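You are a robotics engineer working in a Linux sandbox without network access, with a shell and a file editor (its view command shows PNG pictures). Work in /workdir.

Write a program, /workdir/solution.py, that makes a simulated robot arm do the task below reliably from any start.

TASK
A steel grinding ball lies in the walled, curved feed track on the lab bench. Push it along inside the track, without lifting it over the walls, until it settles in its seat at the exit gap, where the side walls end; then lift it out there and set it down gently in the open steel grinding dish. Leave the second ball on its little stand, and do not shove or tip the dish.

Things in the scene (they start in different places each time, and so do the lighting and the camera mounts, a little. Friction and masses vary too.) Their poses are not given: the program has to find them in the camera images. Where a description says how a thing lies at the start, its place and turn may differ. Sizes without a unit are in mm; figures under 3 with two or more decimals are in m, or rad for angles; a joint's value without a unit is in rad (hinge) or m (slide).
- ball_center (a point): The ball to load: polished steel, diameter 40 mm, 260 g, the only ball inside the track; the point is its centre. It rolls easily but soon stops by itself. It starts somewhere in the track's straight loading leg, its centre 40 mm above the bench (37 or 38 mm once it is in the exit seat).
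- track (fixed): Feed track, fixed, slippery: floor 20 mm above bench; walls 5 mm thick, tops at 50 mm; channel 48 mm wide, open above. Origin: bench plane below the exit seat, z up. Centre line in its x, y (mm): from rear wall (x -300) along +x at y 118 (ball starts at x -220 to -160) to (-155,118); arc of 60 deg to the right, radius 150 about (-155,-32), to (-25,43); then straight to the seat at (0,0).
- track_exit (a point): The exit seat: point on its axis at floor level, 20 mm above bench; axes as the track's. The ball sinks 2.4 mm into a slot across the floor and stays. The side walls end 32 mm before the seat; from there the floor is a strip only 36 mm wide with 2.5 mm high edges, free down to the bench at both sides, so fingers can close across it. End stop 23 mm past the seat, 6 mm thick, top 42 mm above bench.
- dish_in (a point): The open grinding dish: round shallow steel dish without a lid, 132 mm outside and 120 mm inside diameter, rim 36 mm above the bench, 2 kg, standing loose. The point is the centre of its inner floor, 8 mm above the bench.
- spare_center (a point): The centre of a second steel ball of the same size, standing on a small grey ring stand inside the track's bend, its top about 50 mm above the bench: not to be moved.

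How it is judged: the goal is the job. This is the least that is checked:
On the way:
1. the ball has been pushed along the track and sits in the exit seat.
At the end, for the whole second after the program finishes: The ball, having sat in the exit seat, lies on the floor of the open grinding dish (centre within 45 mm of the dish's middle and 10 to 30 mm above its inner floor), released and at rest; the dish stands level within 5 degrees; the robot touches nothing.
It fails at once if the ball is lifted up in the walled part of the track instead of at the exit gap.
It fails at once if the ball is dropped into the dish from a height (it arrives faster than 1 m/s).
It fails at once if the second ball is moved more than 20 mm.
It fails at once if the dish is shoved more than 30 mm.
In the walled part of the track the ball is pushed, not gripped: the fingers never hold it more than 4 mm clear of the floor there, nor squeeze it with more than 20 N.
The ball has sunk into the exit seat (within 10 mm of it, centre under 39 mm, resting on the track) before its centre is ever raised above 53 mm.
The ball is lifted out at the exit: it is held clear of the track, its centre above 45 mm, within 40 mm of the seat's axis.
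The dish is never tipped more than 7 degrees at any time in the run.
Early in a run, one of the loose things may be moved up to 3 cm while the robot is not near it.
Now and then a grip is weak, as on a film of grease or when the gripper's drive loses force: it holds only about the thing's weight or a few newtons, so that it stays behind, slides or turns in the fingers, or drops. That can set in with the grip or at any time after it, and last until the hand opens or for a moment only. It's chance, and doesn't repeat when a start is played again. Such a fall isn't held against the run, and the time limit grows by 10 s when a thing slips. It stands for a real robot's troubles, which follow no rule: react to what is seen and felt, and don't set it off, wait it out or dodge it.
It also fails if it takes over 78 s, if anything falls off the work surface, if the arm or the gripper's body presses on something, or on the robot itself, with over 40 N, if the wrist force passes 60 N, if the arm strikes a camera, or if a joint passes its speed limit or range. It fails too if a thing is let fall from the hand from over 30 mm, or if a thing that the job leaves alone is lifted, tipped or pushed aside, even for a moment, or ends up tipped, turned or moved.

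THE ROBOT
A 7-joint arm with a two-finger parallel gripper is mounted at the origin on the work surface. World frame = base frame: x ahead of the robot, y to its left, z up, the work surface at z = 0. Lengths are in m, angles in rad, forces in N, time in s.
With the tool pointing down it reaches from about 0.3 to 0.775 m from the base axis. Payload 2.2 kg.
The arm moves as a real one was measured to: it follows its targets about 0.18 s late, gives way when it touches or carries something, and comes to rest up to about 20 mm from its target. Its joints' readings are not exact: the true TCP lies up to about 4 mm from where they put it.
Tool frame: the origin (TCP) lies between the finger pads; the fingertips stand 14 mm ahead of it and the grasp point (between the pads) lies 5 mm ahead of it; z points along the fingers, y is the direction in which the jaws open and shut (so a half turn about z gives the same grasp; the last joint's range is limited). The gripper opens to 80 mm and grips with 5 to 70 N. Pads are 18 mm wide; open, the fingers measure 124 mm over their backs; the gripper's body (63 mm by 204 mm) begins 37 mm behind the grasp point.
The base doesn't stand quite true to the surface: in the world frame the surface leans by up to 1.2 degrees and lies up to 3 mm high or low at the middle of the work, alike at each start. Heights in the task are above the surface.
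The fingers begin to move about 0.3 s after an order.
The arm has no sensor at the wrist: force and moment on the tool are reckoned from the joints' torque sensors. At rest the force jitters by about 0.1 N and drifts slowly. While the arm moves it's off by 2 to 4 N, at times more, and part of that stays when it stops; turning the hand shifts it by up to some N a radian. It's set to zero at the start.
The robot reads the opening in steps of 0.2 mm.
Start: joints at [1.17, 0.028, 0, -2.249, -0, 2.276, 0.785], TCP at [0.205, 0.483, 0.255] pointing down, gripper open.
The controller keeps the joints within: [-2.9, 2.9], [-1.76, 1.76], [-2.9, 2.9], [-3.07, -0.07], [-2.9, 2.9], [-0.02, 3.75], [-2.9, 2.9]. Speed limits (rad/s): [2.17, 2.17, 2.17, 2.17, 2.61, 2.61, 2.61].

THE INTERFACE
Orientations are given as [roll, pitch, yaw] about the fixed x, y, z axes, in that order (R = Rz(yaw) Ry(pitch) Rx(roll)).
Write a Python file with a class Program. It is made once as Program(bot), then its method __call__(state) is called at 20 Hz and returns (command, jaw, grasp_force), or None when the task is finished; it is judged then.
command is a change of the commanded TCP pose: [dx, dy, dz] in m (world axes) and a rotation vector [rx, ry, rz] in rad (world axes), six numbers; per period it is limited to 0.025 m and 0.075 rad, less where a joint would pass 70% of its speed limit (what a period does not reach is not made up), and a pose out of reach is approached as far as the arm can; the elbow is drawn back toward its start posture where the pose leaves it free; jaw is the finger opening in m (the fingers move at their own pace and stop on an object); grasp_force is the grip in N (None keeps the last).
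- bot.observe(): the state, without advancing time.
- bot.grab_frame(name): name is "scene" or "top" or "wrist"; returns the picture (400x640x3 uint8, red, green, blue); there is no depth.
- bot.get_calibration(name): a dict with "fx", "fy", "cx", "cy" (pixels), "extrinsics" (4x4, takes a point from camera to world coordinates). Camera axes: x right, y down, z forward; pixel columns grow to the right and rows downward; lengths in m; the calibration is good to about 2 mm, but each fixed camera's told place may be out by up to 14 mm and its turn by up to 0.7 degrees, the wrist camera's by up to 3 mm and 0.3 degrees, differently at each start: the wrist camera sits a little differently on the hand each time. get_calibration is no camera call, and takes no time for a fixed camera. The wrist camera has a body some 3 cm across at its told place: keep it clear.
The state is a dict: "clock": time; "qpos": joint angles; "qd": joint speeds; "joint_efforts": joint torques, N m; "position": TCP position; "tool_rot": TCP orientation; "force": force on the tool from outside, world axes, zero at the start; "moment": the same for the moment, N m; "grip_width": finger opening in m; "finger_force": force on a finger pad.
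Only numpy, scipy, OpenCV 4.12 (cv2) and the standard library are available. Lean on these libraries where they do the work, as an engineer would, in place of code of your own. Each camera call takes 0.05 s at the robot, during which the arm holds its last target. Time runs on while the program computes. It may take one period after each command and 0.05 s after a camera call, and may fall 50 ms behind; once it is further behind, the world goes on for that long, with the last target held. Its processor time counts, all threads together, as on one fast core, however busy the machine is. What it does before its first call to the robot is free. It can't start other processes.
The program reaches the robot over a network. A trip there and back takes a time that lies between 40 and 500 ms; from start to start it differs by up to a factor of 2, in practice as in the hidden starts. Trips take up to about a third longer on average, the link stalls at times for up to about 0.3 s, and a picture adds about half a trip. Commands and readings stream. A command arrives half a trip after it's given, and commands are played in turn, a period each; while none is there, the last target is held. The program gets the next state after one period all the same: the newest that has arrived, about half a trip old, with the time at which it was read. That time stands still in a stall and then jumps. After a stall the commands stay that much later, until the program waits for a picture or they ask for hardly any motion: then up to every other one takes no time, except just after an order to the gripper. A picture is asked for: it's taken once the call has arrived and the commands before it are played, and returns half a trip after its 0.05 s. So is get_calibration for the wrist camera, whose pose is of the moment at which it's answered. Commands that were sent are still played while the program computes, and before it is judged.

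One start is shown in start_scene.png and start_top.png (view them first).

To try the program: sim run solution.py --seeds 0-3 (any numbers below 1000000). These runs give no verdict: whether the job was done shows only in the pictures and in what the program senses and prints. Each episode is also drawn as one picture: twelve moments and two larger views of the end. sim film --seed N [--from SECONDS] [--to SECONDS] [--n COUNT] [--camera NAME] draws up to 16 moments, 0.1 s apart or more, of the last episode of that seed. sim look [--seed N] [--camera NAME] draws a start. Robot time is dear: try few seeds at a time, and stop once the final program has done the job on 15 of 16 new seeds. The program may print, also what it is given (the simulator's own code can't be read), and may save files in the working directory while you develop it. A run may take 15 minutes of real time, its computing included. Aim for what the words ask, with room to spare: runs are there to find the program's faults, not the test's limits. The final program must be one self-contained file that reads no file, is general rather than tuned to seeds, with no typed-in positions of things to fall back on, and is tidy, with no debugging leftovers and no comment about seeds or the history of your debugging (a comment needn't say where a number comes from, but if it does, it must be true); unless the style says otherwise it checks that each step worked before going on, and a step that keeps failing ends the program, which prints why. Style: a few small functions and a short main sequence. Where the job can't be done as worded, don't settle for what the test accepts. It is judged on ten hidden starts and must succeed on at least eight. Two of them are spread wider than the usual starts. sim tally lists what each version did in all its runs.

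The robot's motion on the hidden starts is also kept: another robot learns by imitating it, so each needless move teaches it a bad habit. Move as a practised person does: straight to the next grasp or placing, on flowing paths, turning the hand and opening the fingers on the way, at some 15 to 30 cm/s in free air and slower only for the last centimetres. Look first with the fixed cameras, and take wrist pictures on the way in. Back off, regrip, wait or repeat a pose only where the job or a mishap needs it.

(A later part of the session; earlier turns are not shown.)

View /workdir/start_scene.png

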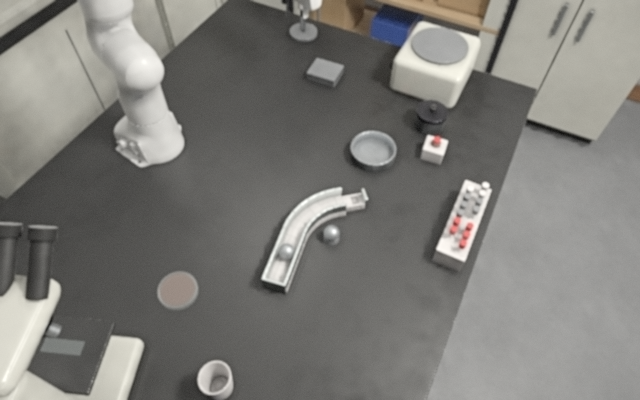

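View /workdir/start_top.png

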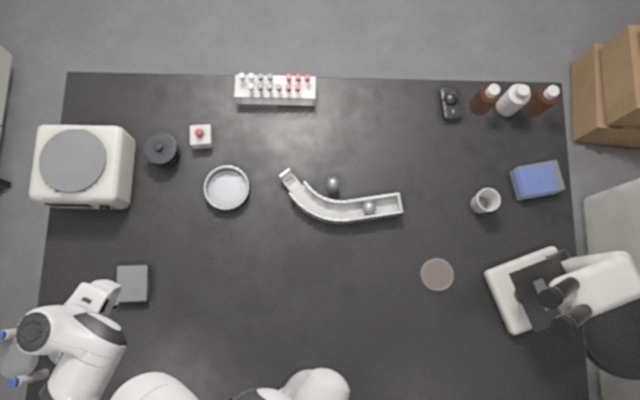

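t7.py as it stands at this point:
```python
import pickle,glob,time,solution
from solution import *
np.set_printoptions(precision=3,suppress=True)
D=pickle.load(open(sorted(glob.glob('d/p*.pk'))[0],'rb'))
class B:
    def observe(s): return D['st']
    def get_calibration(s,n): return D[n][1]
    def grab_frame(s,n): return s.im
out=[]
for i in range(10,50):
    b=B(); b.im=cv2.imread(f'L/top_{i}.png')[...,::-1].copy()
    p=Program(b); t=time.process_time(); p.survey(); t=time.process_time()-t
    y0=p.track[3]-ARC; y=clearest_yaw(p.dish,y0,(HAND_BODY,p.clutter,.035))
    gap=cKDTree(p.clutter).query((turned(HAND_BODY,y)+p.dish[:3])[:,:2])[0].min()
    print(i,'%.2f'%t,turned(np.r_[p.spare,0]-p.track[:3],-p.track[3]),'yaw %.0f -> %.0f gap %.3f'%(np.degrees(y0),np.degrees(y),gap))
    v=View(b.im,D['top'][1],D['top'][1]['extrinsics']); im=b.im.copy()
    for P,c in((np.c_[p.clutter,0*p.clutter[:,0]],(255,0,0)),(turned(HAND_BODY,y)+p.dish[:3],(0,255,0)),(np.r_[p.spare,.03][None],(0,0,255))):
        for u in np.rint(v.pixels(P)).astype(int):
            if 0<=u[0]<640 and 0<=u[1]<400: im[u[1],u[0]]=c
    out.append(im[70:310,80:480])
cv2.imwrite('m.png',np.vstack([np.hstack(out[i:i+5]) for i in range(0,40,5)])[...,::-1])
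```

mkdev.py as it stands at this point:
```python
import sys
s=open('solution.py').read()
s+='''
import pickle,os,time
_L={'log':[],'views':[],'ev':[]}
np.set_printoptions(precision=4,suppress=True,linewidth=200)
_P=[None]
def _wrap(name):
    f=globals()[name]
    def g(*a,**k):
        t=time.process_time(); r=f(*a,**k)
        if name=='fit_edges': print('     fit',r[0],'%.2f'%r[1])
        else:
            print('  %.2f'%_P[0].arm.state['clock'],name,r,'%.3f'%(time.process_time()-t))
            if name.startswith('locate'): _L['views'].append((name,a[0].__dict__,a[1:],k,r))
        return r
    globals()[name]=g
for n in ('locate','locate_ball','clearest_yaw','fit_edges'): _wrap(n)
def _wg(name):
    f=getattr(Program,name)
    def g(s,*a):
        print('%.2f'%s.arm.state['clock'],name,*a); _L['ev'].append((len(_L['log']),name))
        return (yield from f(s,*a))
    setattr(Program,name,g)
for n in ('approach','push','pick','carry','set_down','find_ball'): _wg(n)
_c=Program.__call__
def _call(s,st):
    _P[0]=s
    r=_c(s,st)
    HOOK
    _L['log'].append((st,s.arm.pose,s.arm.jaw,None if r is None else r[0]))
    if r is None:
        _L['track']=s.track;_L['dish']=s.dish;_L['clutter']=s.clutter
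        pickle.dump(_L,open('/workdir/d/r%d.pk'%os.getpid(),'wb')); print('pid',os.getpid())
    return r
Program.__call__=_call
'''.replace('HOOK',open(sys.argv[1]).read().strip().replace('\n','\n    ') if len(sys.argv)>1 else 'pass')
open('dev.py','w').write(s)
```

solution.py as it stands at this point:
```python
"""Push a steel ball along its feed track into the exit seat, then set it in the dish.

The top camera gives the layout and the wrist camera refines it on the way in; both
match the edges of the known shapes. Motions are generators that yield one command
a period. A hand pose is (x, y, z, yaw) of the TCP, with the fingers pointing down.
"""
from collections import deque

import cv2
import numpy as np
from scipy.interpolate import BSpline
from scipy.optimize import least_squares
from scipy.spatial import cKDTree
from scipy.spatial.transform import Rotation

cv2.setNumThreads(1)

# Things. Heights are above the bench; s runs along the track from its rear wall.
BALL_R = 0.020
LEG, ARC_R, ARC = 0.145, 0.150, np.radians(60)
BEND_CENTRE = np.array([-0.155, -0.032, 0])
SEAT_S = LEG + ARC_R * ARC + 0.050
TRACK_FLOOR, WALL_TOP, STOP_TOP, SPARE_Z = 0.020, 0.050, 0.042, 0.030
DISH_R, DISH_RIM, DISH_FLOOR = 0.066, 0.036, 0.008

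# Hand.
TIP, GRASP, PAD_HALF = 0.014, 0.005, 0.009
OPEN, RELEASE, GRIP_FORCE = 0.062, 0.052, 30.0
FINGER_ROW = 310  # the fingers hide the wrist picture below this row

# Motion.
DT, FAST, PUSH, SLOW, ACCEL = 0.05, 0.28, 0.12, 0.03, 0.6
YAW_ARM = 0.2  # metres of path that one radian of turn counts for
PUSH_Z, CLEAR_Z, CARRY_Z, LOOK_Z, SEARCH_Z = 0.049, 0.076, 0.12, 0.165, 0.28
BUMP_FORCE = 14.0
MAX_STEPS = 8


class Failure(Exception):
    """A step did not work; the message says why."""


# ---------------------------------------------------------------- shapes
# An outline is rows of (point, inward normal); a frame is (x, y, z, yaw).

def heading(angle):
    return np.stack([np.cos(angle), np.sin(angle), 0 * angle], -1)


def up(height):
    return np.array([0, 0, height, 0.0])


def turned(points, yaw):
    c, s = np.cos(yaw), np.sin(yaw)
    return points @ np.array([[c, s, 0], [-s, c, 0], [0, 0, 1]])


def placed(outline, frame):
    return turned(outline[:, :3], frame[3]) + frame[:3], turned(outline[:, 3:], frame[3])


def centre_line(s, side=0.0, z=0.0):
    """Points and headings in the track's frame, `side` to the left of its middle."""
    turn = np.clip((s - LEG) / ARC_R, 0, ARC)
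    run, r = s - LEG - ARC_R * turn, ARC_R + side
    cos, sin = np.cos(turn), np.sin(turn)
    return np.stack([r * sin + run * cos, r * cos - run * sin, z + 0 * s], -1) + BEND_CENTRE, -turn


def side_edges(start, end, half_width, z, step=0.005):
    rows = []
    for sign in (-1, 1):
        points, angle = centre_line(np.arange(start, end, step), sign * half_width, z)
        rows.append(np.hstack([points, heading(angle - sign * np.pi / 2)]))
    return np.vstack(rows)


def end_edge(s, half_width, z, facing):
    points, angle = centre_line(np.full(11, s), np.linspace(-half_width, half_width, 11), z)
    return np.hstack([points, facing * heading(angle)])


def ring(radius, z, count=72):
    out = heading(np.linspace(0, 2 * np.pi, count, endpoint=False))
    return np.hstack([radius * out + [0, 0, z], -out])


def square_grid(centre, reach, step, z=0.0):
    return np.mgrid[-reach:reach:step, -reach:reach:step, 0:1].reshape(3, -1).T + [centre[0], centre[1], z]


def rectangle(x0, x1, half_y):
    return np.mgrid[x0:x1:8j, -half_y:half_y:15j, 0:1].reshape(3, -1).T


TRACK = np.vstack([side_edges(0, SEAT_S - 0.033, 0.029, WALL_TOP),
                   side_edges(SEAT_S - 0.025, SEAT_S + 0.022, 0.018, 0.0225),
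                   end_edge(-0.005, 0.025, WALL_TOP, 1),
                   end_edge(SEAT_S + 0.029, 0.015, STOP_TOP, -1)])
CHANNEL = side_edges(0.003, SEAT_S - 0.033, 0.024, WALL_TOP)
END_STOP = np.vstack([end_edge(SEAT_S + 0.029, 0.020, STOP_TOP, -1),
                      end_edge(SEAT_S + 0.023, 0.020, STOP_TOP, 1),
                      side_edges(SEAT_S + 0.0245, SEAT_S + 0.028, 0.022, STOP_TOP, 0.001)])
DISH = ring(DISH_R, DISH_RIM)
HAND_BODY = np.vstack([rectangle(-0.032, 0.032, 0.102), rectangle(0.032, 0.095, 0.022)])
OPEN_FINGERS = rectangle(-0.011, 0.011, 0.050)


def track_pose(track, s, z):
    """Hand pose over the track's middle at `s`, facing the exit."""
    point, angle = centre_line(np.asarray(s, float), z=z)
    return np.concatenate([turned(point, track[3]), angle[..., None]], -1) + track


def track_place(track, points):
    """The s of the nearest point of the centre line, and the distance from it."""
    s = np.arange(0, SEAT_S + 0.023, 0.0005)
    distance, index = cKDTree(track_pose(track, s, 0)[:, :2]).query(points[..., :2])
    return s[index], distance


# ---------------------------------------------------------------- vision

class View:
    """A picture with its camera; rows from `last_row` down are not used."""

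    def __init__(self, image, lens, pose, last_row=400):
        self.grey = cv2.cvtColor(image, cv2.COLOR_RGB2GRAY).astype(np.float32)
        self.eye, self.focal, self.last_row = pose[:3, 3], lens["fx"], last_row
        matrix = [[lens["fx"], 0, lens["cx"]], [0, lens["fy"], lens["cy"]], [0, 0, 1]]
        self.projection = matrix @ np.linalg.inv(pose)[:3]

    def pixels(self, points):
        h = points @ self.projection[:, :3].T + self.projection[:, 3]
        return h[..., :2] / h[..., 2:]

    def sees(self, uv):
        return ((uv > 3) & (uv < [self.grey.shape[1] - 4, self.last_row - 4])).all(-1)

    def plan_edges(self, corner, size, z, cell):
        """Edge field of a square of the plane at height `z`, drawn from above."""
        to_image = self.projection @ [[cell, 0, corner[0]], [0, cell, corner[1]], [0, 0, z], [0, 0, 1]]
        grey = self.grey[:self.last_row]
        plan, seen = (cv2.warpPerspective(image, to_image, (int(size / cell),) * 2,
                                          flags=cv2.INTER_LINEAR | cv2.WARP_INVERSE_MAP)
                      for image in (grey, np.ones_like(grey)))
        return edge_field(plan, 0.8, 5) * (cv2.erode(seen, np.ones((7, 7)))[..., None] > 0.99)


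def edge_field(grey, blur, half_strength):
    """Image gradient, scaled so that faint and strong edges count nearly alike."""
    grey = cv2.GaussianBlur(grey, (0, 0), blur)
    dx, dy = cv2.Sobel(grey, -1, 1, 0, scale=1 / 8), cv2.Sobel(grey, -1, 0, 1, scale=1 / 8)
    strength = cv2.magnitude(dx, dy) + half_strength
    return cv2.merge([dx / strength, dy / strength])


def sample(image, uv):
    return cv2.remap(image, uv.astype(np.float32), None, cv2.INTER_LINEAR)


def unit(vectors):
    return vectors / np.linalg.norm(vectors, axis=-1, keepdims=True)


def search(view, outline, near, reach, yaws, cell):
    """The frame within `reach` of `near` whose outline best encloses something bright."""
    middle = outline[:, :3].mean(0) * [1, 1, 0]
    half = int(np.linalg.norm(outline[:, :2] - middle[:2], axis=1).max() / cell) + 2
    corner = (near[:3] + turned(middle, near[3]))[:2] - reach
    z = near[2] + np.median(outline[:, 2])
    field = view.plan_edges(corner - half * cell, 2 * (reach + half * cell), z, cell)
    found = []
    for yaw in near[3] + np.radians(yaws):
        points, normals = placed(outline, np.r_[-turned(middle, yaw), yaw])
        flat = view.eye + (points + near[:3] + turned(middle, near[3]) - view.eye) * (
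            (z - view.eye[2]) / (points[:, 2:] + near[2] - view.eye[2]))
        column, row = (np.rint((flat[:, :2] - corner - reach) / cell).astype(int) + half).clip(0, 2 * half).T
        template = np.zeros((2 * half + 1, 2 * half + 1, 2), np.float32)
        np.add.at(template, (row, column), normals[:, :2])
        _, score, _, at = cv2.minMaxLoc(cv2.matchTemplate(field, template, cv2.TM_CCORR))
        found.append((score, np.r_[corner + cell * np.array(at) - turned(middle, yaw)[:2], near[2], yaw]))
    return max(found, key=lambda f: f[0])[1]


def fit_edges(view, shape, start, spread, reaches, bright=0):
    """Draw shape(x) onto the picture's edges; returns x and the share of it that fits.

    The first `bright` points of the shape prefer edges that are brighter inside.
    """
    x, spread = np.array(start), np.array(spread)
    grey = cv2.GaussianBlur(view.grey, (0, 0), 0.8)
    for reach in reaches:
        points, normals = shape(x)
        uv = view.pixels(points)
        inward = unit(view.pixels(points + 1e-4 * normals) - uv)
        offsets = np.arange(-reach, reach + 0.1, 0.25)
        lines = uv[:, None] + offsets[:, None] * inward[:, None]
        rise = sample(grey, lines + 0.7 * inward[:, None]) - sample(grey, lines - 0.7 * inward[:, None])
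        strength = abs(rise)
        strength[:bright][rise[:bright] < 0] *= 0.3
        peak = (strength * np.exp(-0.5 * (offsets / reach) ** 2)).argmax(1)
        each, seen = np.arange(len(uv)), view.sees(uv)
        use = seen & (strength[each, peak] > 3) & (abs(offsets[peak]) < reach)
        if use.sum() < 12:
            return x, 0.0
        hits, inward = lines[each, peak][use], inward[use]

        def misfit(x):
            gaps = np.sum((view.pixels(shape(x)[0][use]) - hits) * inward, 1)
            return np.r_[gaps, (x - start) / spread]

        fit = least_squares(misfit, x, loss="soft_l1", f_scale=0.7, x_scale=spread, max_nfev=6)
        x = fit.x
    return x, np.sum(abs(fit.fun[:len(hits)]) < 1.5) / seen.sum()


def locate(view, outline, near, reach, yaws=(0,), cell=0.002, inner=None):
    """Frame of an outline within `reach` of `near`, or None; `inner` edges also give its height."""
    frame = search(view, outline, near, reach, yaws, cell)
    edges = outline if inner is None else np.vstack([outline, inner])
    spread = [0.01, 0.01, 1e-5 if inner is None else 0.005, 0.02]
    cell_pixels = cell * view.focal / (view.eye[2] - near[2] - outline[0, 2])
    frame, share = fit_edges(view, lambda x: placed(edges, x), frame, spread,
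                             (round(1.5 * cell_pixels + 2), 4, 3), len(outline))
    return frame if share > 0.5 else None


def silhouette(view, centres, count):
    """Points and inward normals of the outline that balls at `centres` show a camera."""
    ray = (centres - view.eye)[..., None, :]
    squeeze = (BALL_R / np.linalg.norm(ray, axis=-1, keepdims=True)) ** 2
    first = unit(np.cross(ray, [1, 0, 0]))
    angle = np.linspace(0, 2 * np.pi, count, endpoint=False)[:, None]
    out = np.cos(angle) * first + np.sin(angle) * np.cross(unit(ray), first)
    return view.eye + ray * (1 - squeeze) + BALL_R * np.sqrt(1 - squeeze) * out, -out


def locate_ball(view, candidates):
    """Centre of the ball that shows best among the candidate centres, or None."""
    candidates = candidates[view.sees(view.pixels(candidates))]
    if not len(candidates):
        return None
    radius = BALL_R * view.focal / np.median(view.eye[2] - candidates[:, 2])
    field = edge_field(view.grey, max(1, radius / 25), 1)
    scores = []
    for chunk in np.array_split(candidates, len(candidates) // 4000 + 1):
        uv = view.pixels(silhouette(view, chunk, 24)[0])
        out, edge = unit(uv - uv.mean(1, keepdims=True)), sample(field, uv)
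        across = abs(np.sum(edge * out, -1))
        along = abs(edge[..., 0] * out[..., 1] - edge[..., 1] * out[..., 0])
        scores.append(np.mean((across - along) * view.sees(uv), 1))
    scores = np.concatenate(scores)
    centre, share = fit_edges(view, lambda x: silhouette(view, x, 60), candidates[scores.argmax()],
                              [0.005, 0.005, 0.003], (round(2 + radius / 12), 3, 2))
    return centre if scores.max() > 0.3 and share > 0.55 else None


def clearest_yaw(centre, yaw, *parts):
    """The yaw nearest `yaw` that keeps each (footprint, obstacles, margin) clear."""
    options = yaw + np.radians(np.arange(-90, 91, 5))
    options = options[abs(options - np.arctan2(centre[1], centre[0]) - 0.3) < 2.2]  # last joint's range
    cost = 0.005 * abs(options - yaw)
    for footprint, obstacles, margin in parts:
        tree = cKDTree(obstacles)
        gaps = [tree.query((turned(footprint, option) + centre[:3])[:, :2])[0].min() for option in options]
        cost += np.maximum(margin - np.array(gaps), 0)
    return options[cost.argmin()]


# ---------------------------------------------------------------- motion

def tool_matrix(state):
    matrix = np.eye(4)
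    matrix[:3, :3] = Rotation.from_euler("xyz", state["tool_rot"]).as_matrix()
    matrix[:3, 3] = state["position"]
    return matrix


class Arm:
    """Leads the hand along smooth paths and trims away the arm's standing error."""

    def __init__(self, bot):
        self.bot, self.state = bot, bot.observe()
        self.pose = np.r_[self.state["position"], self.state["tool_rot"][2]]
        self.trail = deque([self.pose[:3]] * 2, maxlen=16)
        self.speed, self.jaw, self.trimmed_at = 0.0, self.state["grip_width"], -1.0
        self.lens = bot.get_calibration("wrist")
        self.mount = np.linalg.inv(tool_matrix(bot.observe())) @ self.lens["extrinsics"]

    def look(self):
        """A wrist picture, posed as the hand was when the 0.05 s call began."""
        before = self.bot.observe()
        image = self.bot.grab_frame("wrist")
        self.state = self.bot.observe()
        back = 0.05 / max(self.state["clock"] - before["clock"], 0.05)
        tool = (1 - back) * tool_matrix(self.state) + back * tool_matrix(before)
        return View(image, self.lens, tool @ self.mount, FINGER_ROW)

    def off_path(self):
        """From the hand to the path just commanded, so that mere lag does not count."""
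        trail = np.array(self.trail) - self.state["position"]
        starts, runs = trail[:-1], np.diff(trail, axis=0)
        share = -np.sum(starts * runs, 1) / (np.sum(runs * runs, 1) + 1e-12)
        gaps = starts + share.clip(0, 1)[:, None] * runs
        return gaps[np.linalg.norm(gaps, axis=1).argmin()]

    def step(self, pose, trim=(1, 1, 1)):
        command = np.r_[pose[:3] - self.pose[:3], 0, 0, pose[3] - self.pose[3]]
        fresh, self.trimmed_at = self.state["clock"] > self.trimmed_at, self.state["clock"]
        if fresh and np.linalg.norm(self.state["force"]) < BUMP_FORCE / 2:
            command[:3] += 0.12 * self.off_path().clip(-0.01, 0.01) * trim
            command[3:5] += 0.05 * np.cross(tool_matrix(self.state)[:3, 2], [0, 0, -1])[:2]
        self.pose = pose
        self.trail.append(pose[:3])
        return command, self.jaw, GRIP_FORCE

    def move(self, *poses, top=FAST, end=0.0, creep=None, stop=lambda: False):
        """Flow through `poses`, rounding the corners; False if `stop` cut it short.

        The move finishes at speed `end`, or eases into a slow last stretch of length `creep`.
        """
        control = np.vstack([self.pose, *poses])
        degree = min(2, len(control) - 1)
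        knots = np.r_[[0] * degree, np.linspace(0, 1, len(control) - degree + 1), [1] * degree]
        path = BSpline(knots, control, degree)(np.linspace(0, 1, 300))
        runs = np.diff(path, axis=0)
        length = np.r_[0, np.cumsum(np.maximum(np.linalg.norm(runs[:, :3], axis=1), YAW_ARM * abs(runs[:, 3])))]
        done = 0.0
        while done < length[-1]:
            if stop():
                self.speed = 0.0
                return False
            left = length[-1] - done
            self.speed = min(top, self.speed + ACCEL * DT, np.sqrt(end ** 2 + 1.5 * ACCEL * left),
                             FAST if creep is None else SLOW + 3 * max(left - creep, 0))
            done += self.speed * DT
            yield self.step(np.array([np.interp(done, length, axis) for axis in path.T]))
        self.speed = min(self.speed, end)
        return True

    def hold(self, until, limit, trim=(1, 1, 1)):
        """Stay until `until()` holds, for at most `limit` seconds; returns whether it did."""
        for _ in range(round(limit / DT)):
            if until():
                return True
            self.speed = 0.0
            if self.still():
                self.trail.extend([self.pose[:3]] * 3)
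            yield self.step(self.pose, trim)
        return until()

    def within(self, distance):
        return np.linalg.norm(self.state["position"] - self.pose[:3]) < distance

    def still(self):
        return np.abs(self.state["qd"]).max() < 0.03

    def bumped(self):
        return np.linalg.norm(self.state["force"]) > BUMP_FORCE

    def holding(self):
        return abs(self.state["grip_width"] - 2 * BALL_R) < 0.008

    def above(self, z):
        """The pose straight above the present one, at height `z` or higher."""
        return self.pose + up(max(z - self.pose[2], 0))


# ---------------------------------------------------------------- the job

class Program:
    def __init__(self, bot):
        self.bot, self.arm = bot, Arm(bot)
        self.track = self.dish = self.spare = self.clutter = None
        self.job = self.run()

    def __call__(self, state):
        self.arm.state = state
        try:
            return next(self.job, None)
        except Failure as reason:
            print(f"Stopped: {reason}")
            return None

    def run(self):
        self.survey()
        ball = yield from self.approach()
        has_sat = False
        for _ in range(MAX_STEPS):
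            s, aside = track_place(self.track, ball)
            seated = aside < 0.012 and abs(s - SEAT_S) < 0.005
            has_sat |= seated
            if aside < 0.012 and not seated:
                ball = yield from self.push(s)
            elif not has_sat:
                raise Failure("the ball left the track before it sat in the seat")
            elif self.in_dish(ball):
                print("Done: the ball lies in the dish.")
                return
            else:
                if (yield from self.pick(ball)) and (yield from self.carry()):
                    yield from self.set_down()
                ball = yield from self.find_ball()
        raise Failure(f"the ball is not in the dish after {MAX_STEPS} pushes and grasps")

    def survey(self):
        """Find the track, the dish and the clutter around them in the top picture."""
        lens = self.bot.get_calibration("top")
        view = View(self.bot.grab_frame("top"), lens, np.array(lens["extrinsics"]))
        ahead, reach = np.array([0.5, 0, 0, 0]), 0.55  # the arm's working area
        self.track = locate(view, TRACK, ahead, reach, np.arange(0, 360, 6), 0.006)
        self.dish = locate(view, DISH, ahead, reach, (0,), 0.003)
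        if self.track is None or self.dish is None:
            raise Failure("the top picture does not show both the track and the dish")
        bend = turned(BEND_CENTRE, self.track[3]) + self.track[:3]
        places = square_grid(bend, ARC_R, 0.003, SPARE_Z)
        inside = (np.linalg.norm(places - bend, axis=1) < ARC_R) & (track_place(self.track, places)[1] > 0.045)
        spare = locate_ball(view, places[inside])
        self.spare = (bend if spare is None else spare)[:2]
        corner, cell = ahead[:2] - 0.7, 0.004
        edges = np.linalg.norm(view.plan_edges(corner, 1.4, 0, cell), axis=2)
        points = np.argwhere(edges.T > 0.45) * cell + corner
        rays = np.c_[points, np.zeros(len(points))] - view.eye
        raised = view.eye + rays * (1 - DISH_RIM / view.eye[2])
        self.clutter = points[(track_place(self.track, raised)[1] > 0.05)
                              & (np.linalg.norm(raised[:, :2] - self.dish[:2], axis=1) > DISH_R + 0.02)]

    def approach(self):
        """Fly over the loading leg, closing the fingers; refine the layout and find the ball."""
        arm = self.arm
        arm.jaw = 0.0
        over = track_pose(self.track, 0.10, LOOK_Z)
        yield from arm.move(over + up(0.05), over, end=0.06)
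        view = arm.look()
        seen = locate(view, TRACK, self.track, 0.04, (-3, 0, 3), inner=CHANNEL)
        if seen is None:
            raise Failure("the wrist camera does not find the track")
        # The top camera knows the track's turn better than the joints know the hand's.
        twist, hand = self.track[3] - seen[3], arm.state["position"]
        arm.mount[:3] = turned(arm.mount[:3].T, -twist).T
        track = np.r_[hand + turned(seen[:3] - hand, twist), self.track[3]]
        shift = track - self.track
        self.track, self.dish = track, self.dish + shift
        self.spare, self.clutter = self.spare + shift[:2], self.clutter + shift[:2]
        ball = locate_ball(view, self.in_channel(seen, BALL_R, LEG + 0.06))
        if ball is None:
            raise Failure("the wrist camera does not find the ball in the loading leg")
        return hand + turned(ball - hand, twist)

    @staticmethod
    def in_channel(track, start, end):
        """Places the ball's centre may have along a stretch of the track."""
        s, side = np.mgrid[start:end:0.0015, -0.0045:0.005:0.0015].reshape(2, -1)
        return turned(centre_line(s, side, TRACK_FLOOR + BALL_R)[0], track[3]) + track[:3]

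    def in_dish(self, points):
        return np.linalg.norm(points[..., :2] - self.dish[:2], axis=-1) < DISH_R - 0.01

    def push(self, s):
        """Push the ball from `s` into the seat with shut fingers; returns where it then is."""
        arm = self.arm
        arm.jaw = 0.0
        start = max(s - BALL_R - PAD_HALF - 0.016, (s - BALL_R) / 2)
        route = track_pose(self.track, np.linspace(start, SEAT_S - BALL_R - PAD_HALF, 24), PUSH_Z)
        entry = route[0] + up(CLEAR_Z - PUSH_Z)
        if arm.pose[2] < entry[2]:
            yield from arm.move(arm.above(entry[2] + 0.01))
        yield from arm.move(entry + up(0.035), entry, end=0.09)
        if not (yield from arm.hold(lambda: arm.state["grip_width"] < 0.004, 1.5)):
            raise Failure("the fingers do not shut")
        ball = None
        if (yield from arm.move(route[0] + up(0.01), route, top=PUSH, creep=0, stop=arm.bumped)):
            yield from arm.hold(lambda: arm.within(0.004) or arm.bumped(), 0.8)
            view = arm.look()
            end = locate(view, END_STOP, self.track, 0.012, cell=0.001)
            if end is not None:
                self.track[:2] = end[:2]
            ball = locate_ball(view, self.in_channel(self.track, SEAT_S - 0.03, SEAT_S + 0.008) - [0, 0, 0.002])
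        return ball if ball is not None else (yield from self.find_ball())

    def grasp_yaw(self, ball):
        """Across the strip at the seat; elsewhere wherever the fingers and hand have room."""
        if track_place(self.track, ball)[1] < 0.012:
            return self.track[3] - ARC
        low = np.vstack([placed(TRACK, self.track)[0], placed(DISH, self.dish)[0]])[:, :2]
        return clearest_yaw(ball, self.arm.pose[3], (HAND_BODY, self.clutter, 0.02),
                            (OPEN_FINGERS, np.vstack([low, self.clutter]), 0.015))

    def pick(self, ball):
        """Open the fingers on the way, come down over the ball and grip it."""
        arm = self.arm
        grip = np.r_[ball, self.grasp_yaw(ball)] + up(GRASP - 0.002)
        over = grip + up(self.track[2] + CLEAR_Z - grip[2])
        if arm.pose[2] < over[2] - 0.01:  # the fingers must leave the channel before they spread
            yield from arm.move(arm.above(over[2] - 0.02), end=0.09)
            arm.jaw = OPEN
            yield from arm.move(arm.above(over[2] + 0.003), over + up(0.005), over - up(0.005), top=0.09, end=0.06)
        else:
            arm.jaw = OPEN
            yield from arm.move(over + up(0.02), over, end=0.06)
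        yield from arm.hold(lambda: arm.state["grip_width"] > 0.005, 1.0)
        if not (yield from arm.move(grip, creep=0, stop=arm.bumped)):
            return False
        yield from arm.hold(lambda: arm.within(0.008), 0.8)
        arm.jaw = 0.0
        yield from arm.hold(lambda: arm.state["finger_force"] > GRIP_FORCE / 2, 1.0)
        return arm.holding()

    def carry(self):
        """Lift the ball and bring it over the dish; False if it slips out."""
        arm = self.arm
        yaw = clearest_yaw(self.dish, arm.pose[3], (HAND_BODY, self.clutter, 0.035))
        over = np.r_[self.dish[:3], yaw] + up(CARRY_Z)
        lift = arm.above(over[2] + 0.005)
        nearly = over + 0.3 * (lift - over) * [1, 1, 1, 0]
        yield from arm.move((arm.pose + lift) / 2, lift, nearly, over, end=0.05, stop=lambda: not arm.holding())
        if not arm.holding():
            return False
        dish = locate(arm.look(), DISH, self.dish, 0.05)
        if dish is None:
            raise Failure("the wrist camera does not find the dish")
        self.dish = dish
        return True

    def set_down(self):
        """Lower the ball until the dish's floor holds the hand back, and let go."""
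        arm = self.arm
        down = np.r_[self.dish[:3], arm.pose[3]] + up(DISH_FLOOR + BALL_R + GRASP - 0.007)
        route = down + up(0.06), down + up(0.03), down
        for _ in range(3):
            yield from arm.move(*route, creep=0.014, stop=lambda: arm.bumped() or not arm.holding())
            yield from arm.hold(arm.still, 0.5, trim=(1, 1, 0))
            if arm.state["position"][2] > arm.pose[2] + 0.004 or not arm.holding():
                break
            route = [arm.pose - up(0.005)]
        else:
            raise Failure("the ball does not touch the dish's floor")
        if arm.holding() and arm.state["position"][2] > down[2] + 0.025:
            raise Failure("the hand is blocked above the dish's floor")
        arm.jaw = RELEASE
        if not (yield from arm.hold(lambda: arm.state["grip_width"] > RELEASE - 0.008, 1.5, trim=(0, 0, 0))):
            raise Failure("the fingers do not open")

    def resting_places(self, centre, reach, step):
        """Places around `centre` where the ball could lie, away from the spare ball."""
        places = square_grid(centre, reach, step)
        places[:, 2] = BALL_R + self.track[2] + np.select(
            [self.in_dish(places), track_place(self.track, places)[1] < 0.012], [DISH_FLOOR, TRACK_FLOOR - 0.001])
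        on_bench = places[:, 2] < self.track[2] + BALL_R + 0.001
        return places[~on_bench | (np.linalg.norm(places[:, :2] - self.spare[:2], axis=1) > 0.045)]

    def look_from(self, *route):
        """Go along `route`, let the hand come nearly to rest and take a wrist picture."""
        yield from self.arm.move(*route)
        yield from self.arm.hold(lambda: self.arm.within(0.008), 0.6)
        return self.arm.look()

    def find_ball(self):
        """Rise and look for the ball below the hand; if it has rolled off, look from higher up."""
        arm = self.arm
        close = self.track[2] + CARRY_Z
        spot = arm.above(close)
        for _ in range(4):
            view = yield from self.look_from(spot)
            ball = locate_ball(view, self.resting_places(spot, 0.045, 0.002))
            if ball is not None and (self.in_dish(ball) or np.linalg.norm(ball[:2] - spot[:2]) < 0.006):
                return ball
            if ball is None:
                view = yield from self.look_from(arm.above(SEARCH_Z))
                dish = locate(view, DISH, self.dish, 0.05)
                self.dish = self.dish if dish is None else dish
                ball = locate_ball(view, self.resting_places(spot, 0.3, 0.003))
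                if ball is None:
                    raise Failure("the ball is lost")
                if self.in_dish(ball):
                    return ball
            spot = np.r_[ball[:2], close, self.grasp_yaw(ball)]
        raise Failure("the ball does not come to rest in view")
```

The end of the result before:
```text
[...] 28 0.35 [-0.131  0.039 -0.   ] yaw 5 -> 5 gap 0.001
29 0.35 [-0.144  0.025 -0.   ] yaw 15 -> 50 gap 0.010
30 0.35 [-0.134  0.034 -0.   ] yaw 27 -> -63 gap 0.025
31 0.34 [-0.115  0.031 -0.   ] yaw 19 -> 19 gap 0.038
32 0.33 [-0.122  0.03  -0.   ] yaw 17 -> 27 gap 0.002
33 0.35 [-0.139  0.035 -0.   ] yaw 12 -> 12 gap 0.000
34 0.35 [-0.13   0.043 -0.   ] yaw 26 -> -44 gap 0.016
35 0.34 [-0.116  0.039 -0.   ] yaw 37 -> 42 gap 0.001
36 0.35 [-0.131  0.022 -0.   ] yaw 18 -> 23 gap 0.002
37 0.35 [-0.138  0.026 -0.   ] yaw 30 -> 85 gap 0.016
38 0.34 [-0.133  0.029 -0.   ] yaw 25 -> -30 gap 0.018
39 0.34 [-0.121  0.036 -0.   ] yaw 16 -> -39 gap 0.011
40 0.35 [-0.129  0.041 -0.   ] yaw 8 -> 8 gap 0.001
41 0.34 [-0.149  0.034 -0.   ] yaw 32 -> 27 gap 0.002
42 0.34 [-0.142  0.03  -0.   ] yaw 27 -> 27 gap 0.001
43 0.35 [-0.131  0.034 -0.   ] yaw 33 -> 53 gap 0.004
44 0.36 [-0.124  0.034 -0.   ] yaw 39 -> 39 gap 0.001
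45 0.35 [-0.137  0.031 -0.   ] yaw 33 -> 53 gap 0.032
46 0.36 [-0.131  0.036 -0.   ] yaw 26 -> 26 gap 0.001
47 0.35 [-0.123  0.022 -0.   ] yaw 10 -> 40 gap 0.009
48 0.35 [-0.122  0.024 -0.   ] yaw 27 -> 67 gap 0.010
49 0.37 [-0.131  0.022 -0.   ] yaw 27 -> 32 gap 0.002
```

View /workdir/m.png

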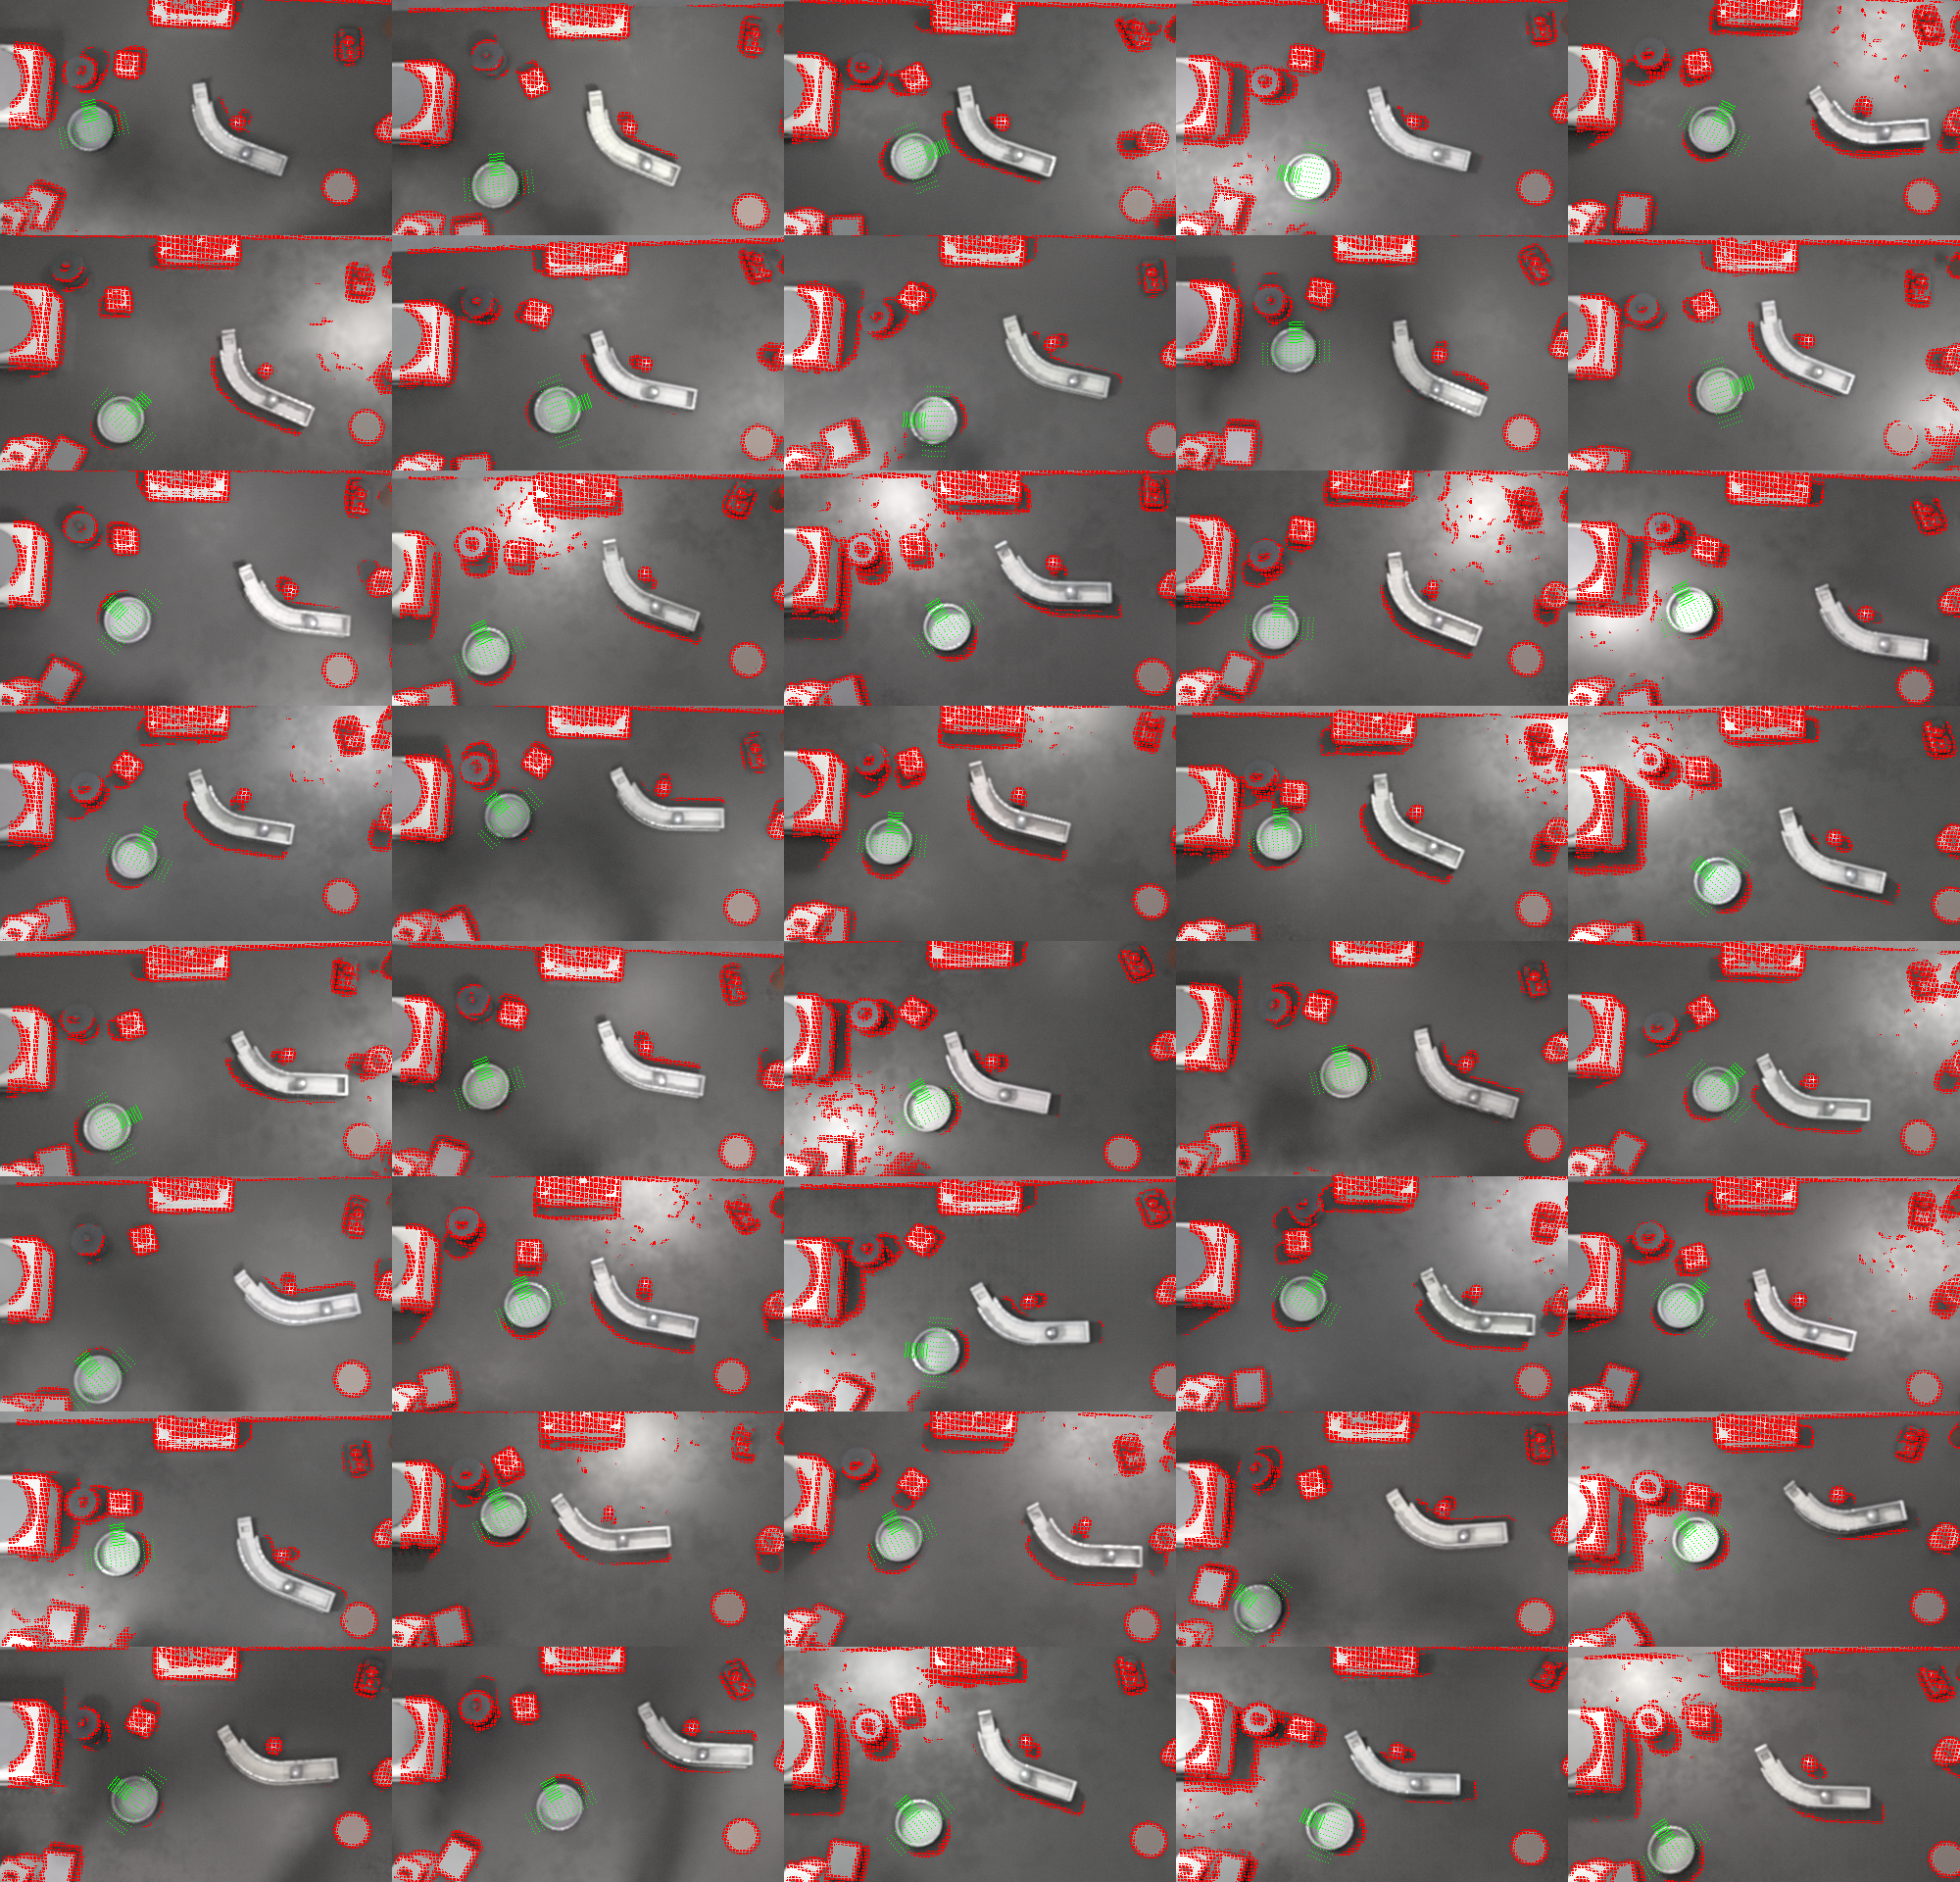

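```bash
cd /workdir; python3 - <<'E'
s=open('solution.py').read()
def rep(a,b):
    global s
    assert s.count(a)==1,a
    s=s.replace(a,b)
a=s.index("        points = np.argwhere(edges.T"); b=s.index("    def approach")
s=s[:a]+'''        points = np.argwhere(edges.T > 0.55) * cell + corner
        self.clutter = points[(track_place(self.track, points)[1] > 0.029 + SHADOW)
                              & (np.linalg.norm(points - self.dish[:2], axis=1) > DISH_R + SHADOW)]

'''+s[b:]
rep("\n# Hand.","SHADOW = 0.05  # edges this near the track or the dish are taken for its shadow\n\n# Hand.")
rep("self.clutter, 0.035","self.clutter, 0.03")
rep("placed(DISH, self.dish)[0]])[:, :2]","placed(DISH, self.dish)[0],\n                         ring(BALL_R, 0)[:, :3] + np.r_[self.spare, 0]])[:, :2]")
open('solution.py','w').write(s)
E
python3 t7.py | cut -d']' -f2 | paste - - - -; python3 mkdev.py; sim run dev.py --seeds 14,24,32,46
```

```text
 yaw 8 -> 38 gap 0.038	 yaw 6 -> 6 gap 0.044	 yaw 11 -> 86 gap 0.037	 yaw 14 -> 14 gap 0.068
 yaw 33 -> 33 gap 0.061	 yaw 5 -> 5 gap 0.036	 yaw 18 -> 18 gap 0.132	 yaw 16 -> 16 gap 0.105
 yaw 6 -> -14 gap 0.035	 yaw 7 -> 7 gap 0.128	 yaw 22 -> 22 gap 0.098	 yaw 9 -> 9 gap 0.036
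 yaw 28 -> 28 gap 0.098	 yaw 7 -> 2 gap 0.040	 yaw 21 -> 21 gap 0.042	 yaw 19 -> 19 gap 0.099
 yaw 27 -> -3 gap 0.038	 yaw 14 -> 14 gap 0.053	 yaw 5 -> 25 gap 0.023	 yaw 15 -> 15 gap 0.136
 yaw 27 -> -8 gap 0.036	 yaw 19 -> 19 gap 0.063	 yaw 17 -> 17 gap 0.070	 yaw 12 -> 12 gap 0.082
 yaw 26 -> 26 gap 0.104	 yaw 37 -> -28 gap 0.043	 yaw 18 -> 43 gap 0.024	 yaw 30 -> 30 gap 0.090
 yaw 25 -> 40 gap 0.036	 yaw 16 -> -44 gap 0.033	 yaw 8 -> 43 gap 0.030	 yaw 32 -> 32 gap 0.022
 yaw 27 -> 27 gap 0.052	 yaw 33 -> 43 gap 0.021	 yaw 39 -> 29 gap 0.020	 yaw 33 -> 33 gap 0.109
 yaw 26 -> 26 gap 0.154	 yaw 10 -> 10 gap 0.065	 yaw 27 -> 27 gap 0.139	 yaw 27 -> -23 gap 0.041
seed 14: ran (17.0 s, 0.3 s of it while the program computed)
  peaks (forces smoothed over 0.04 s; joint_speed as a share of its limit): {'wrist_N': 6.68, 'joint_speed': 0.41}
  printed:
         fit [ 0.6138 -0.053   0.      1.6737] 1.00
      0.04 locate [ 0.6138 -0.053   0.      1.6737] 0.244
         fit [0.5127 0.2597 0.     0.0002] 1.00
      0.04 locate [0.5127 0.2597 0.     0.0002] 0.031
         fit [ 0.572  -0.1761  0.0301] 0.97
      0.04 locate_ball [ 0.572  -0.1761  0.0301] 0.049
    0.04 approach
         fit [ 0.6207 -0.0796 -0.0046  1.6375] 0.96
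      3.97 locate [ 0.6207 -0.0796 -0.0046  1.6375] 0.020
         fit [ 0.5151 -0.2695  0.0334] 0.90
      3.97 locate_ball [ 0.5151 -0.2695  0.0334] 0.016
    3.97 push 0.11750000000000001
         fit [ 0.6163 -0.072  -0.0046  1.68  ] 0.73
      8.48 locate [ 0.6163 -0.072  -0.0046  1.68  ] 0.009
         fit [ 0.6146 -0.0692  0.0353] 0.97
      8.48 locate_ball [ 0.6146 -0.0692  0.0353] 0.016
    8.48 pick [ 0.6146 -0.0692  0.0353]
    10.63 carry
      10.63 clearest_yaw 0.6265281302778822 0.012
         fit [ 0.5151  0.2454 -0.0046 -0.0146] 0.57
      12.60 locate [ 0.5151  0.2454 -0.0046 -0.0146] 0.011
    12.60 set_down
    14.40 find_ball
         fit [0.5181 0.2438 0.0281] 0.92
      15.67 locate_ball [0.5181 0.2438 0.0281] 0.027
    Done: the ball lies in the dish.
    pid 6583
seed 24: ran (16.71 s, 0.29 s of it while the program computed)
  peaks (forces smoothed over 0.04 s; joint_speed as a share of its limit): {'wrist_N': 5.88, 'joint_speed': 0.45}
  printed:
         fit [ 0.5434 -0.0373  0.      1.4599] 1.00
      0.03 locate [ 0.5434 -0.0373  0.      1.4599] 0.239
         fit [0.4911 0.3558 0.     0.0019] 1.00
      0.03 locate [0.4911 0.3558 0.     0.0019] 0.032
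         fit [ 0.4876 -0.1549  0.0291] 0.98
      0.03 locate_ball [ 0.4876 -0.1549  0.0291] 0.048
    0.03 approach
         fit [ 0.555  -0.0663 -0.0036  1.4333] 0.99
      3.62 locate [ 0.555  -0.0663 -0.0036  1.4333] 0.021
         fit [ 0.4125 -0.2342  0.0362] 0.95
      3.62 locate_ball [ 0.4125 -0.2342  0.0362] 0.016
    3.62 push 0.114
         fit [ 0.5541 -0.0511 -0.0036  1.4557] 0.73
      8.13 locate [ 0.5541 -0.0511 -0.0036  1.4557] 0.008
         fit [ 0.5559 -0.0549  0.0344] 0.95
      8.13 locate_ball [ 0.5559 -0.0549  0.0344] 0.020
    8.13 pick [ 0.5559 -0.0549  0.0344]
    10.23 carry
      10.23 clearest_yaw 0.4127383574696888 0.022
         fit [ 0.5057  0.3409 -0.0036 -0.0514] 0.53
      12.41 locate [ 0.5057  0.3409 -0.0036 -0.0514] 0.011
    12.41 set_down
    14.26 find_ball
         fit [0.5064 0.3426 0.0287] 0.95
      15.38 locate_ball [0.5064 0.3426 0.0287] 0.023
    Done: the ball lies in the dish.
    pid 6586
seed 32: ran (14.74 s, 0.27 s of it while the program computed)
  peaks (forces smoothed over 0.04 s; joint_speed as a share of its limit): {'wrist_N': 5.33, 'joint_speed': 0.41}
  printed:
         fit [0.6018 0.1982 0.     1.3445] 1.00
      0.03 locate [0.6018 0.1982 0.     1.3445] 0.235
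         fit [0.4146 0.2759 0.     0.001 ] 1.00
      0.03 locate [0.4146 0.2759 0.     0.001 ] 0.028
         fit [0.5449 0.0869 0.028 ] 1.00
      0.03 locate_ball [0.5449 0.0869 0.028 ] 0.048
    0.03 approach
         fit [0.6084 0.1626 0.0026 1.3165] 0.69
      2.86 locate [0.6084 0.1626 0.0026 1.3165] 0.022
         fit [0.4493 0.0204 0.0433] 0.90
      2.86 locate_ball [0.4493 0.0204 0.0433] 0.016
    2.86 push 0.1225
         fit [0.6015 0.1773 0.0026 1.3382] 0.73
      6.69 locate [0.6015 0.1773 0.0026 1.3382] 0.006
         fit [0.6026 0.173  0.0397] 0.84
      6.69 locate_ball [0.6026 0.173  0.0397] 0.020
    6.69 pick [0.6026 0.173  0.0397]
    8.74 carry
      8.74 clearest_yaw 0.2972821701892261 0.019
         fit [ 0.4092  0.2491  0.0026 -0.1414] 0.87
      10.23 locate [ 0.4092  0.2491  0.0026 -0.1414] 0.008
    10.23 set_down
    12.18 find_ball
         fit [0.4133 0.2407 0.0275] 0.80
      13.42 locate_ball [0.4133 0.2407 0.0275] 0.024
    Done: the ball lies in the dish.
    pid 6589
seed 46: ran (18.76 s, 0.29 s of it while the program computed)
  peaks (forces smoothed over 0.04 s; joint_speed as a share of its limit): {'wrist_N': 7.01, 'joint_speed': 0.49}
  printed:
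         fit [ 0.7015 -0.08    0.      1.5243] 1.00
      0.03 locate [ 0.7015 -0.08    0.      1.5243] 0.243
         fit [ 0.4254  0.1808  0.     -0.0006] 1.00
      0.03 locate [ 0.4254  0.1808  0.     -0.0006] 0.027
         fit [ 0.6608 -0.2116  0.0287] 0.70
      0.03 locate_ball [ 0.6608 -0.2116  0.0287] 0.048
    0.03 approach
         fit [ 0.707  -0.0846 -0.0065  1.4969] 0.98
      4.09 locate [ 0.707  -0.0846 -0.0065  1.4969] 0.024
         fit [ 0.5774 -0.2393  0.0328] 0.90
      4.09 locate_ball [ 0.5774 -0.2393  0.0328] 0.023
    4.09 push 0.136
         fit [ 0.7055 -0.0789 -0.0065  1.5241] 0.73
      8.40 locate [ 0.7055 -0.0789 -0.0065  1.5241] 0.008
         fit [ 0.7014 -0.0757  0.0313] 0.48
      8.40 locate_ball None 0.024
    8.40 find_ball
         fit [ 0.704  -0.079   0.0313] 0.97
      9.36 locate_ball [ 0.704  -0.079   0.0313] 0.030
         fit [ 0.7047 -0.0797  0.0325] 0.87
      10.36 locate_ball [ 0.7047 -0.0797  0.0325] 0.023
    10.36 pick [ 0.7047 -0.0797  0.0325]
    12.06 carry
      12.06 clearest_yaw 0.47714411750174746 0.031
         fit [ 0.4242  0.191  -0.0065 -0.0561] 0.70
      14.22 locate [ 0.4242  0.191  -0.0065 -0.0561] 0.010
    14.22 set_down
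    16.17 find_ball
         fit [0.4259 0.1895 0.0291] 1.00
      17.43 locate_ball [0.4259 0.1895 0.0291] 0.023
    Done: the ball lies in the dish.
    pid 6590
seed 14 drawn, picture: /workdir/pics/film_9_14.png
seed 24 drawn, picture: /workdir/pics/film_9_24.png
seed 32 drawn, picture: /workdir/pics/film_9_32.png
seed 46 drawn, picture: /workdir/pics/film_9_46.png
4 run
```

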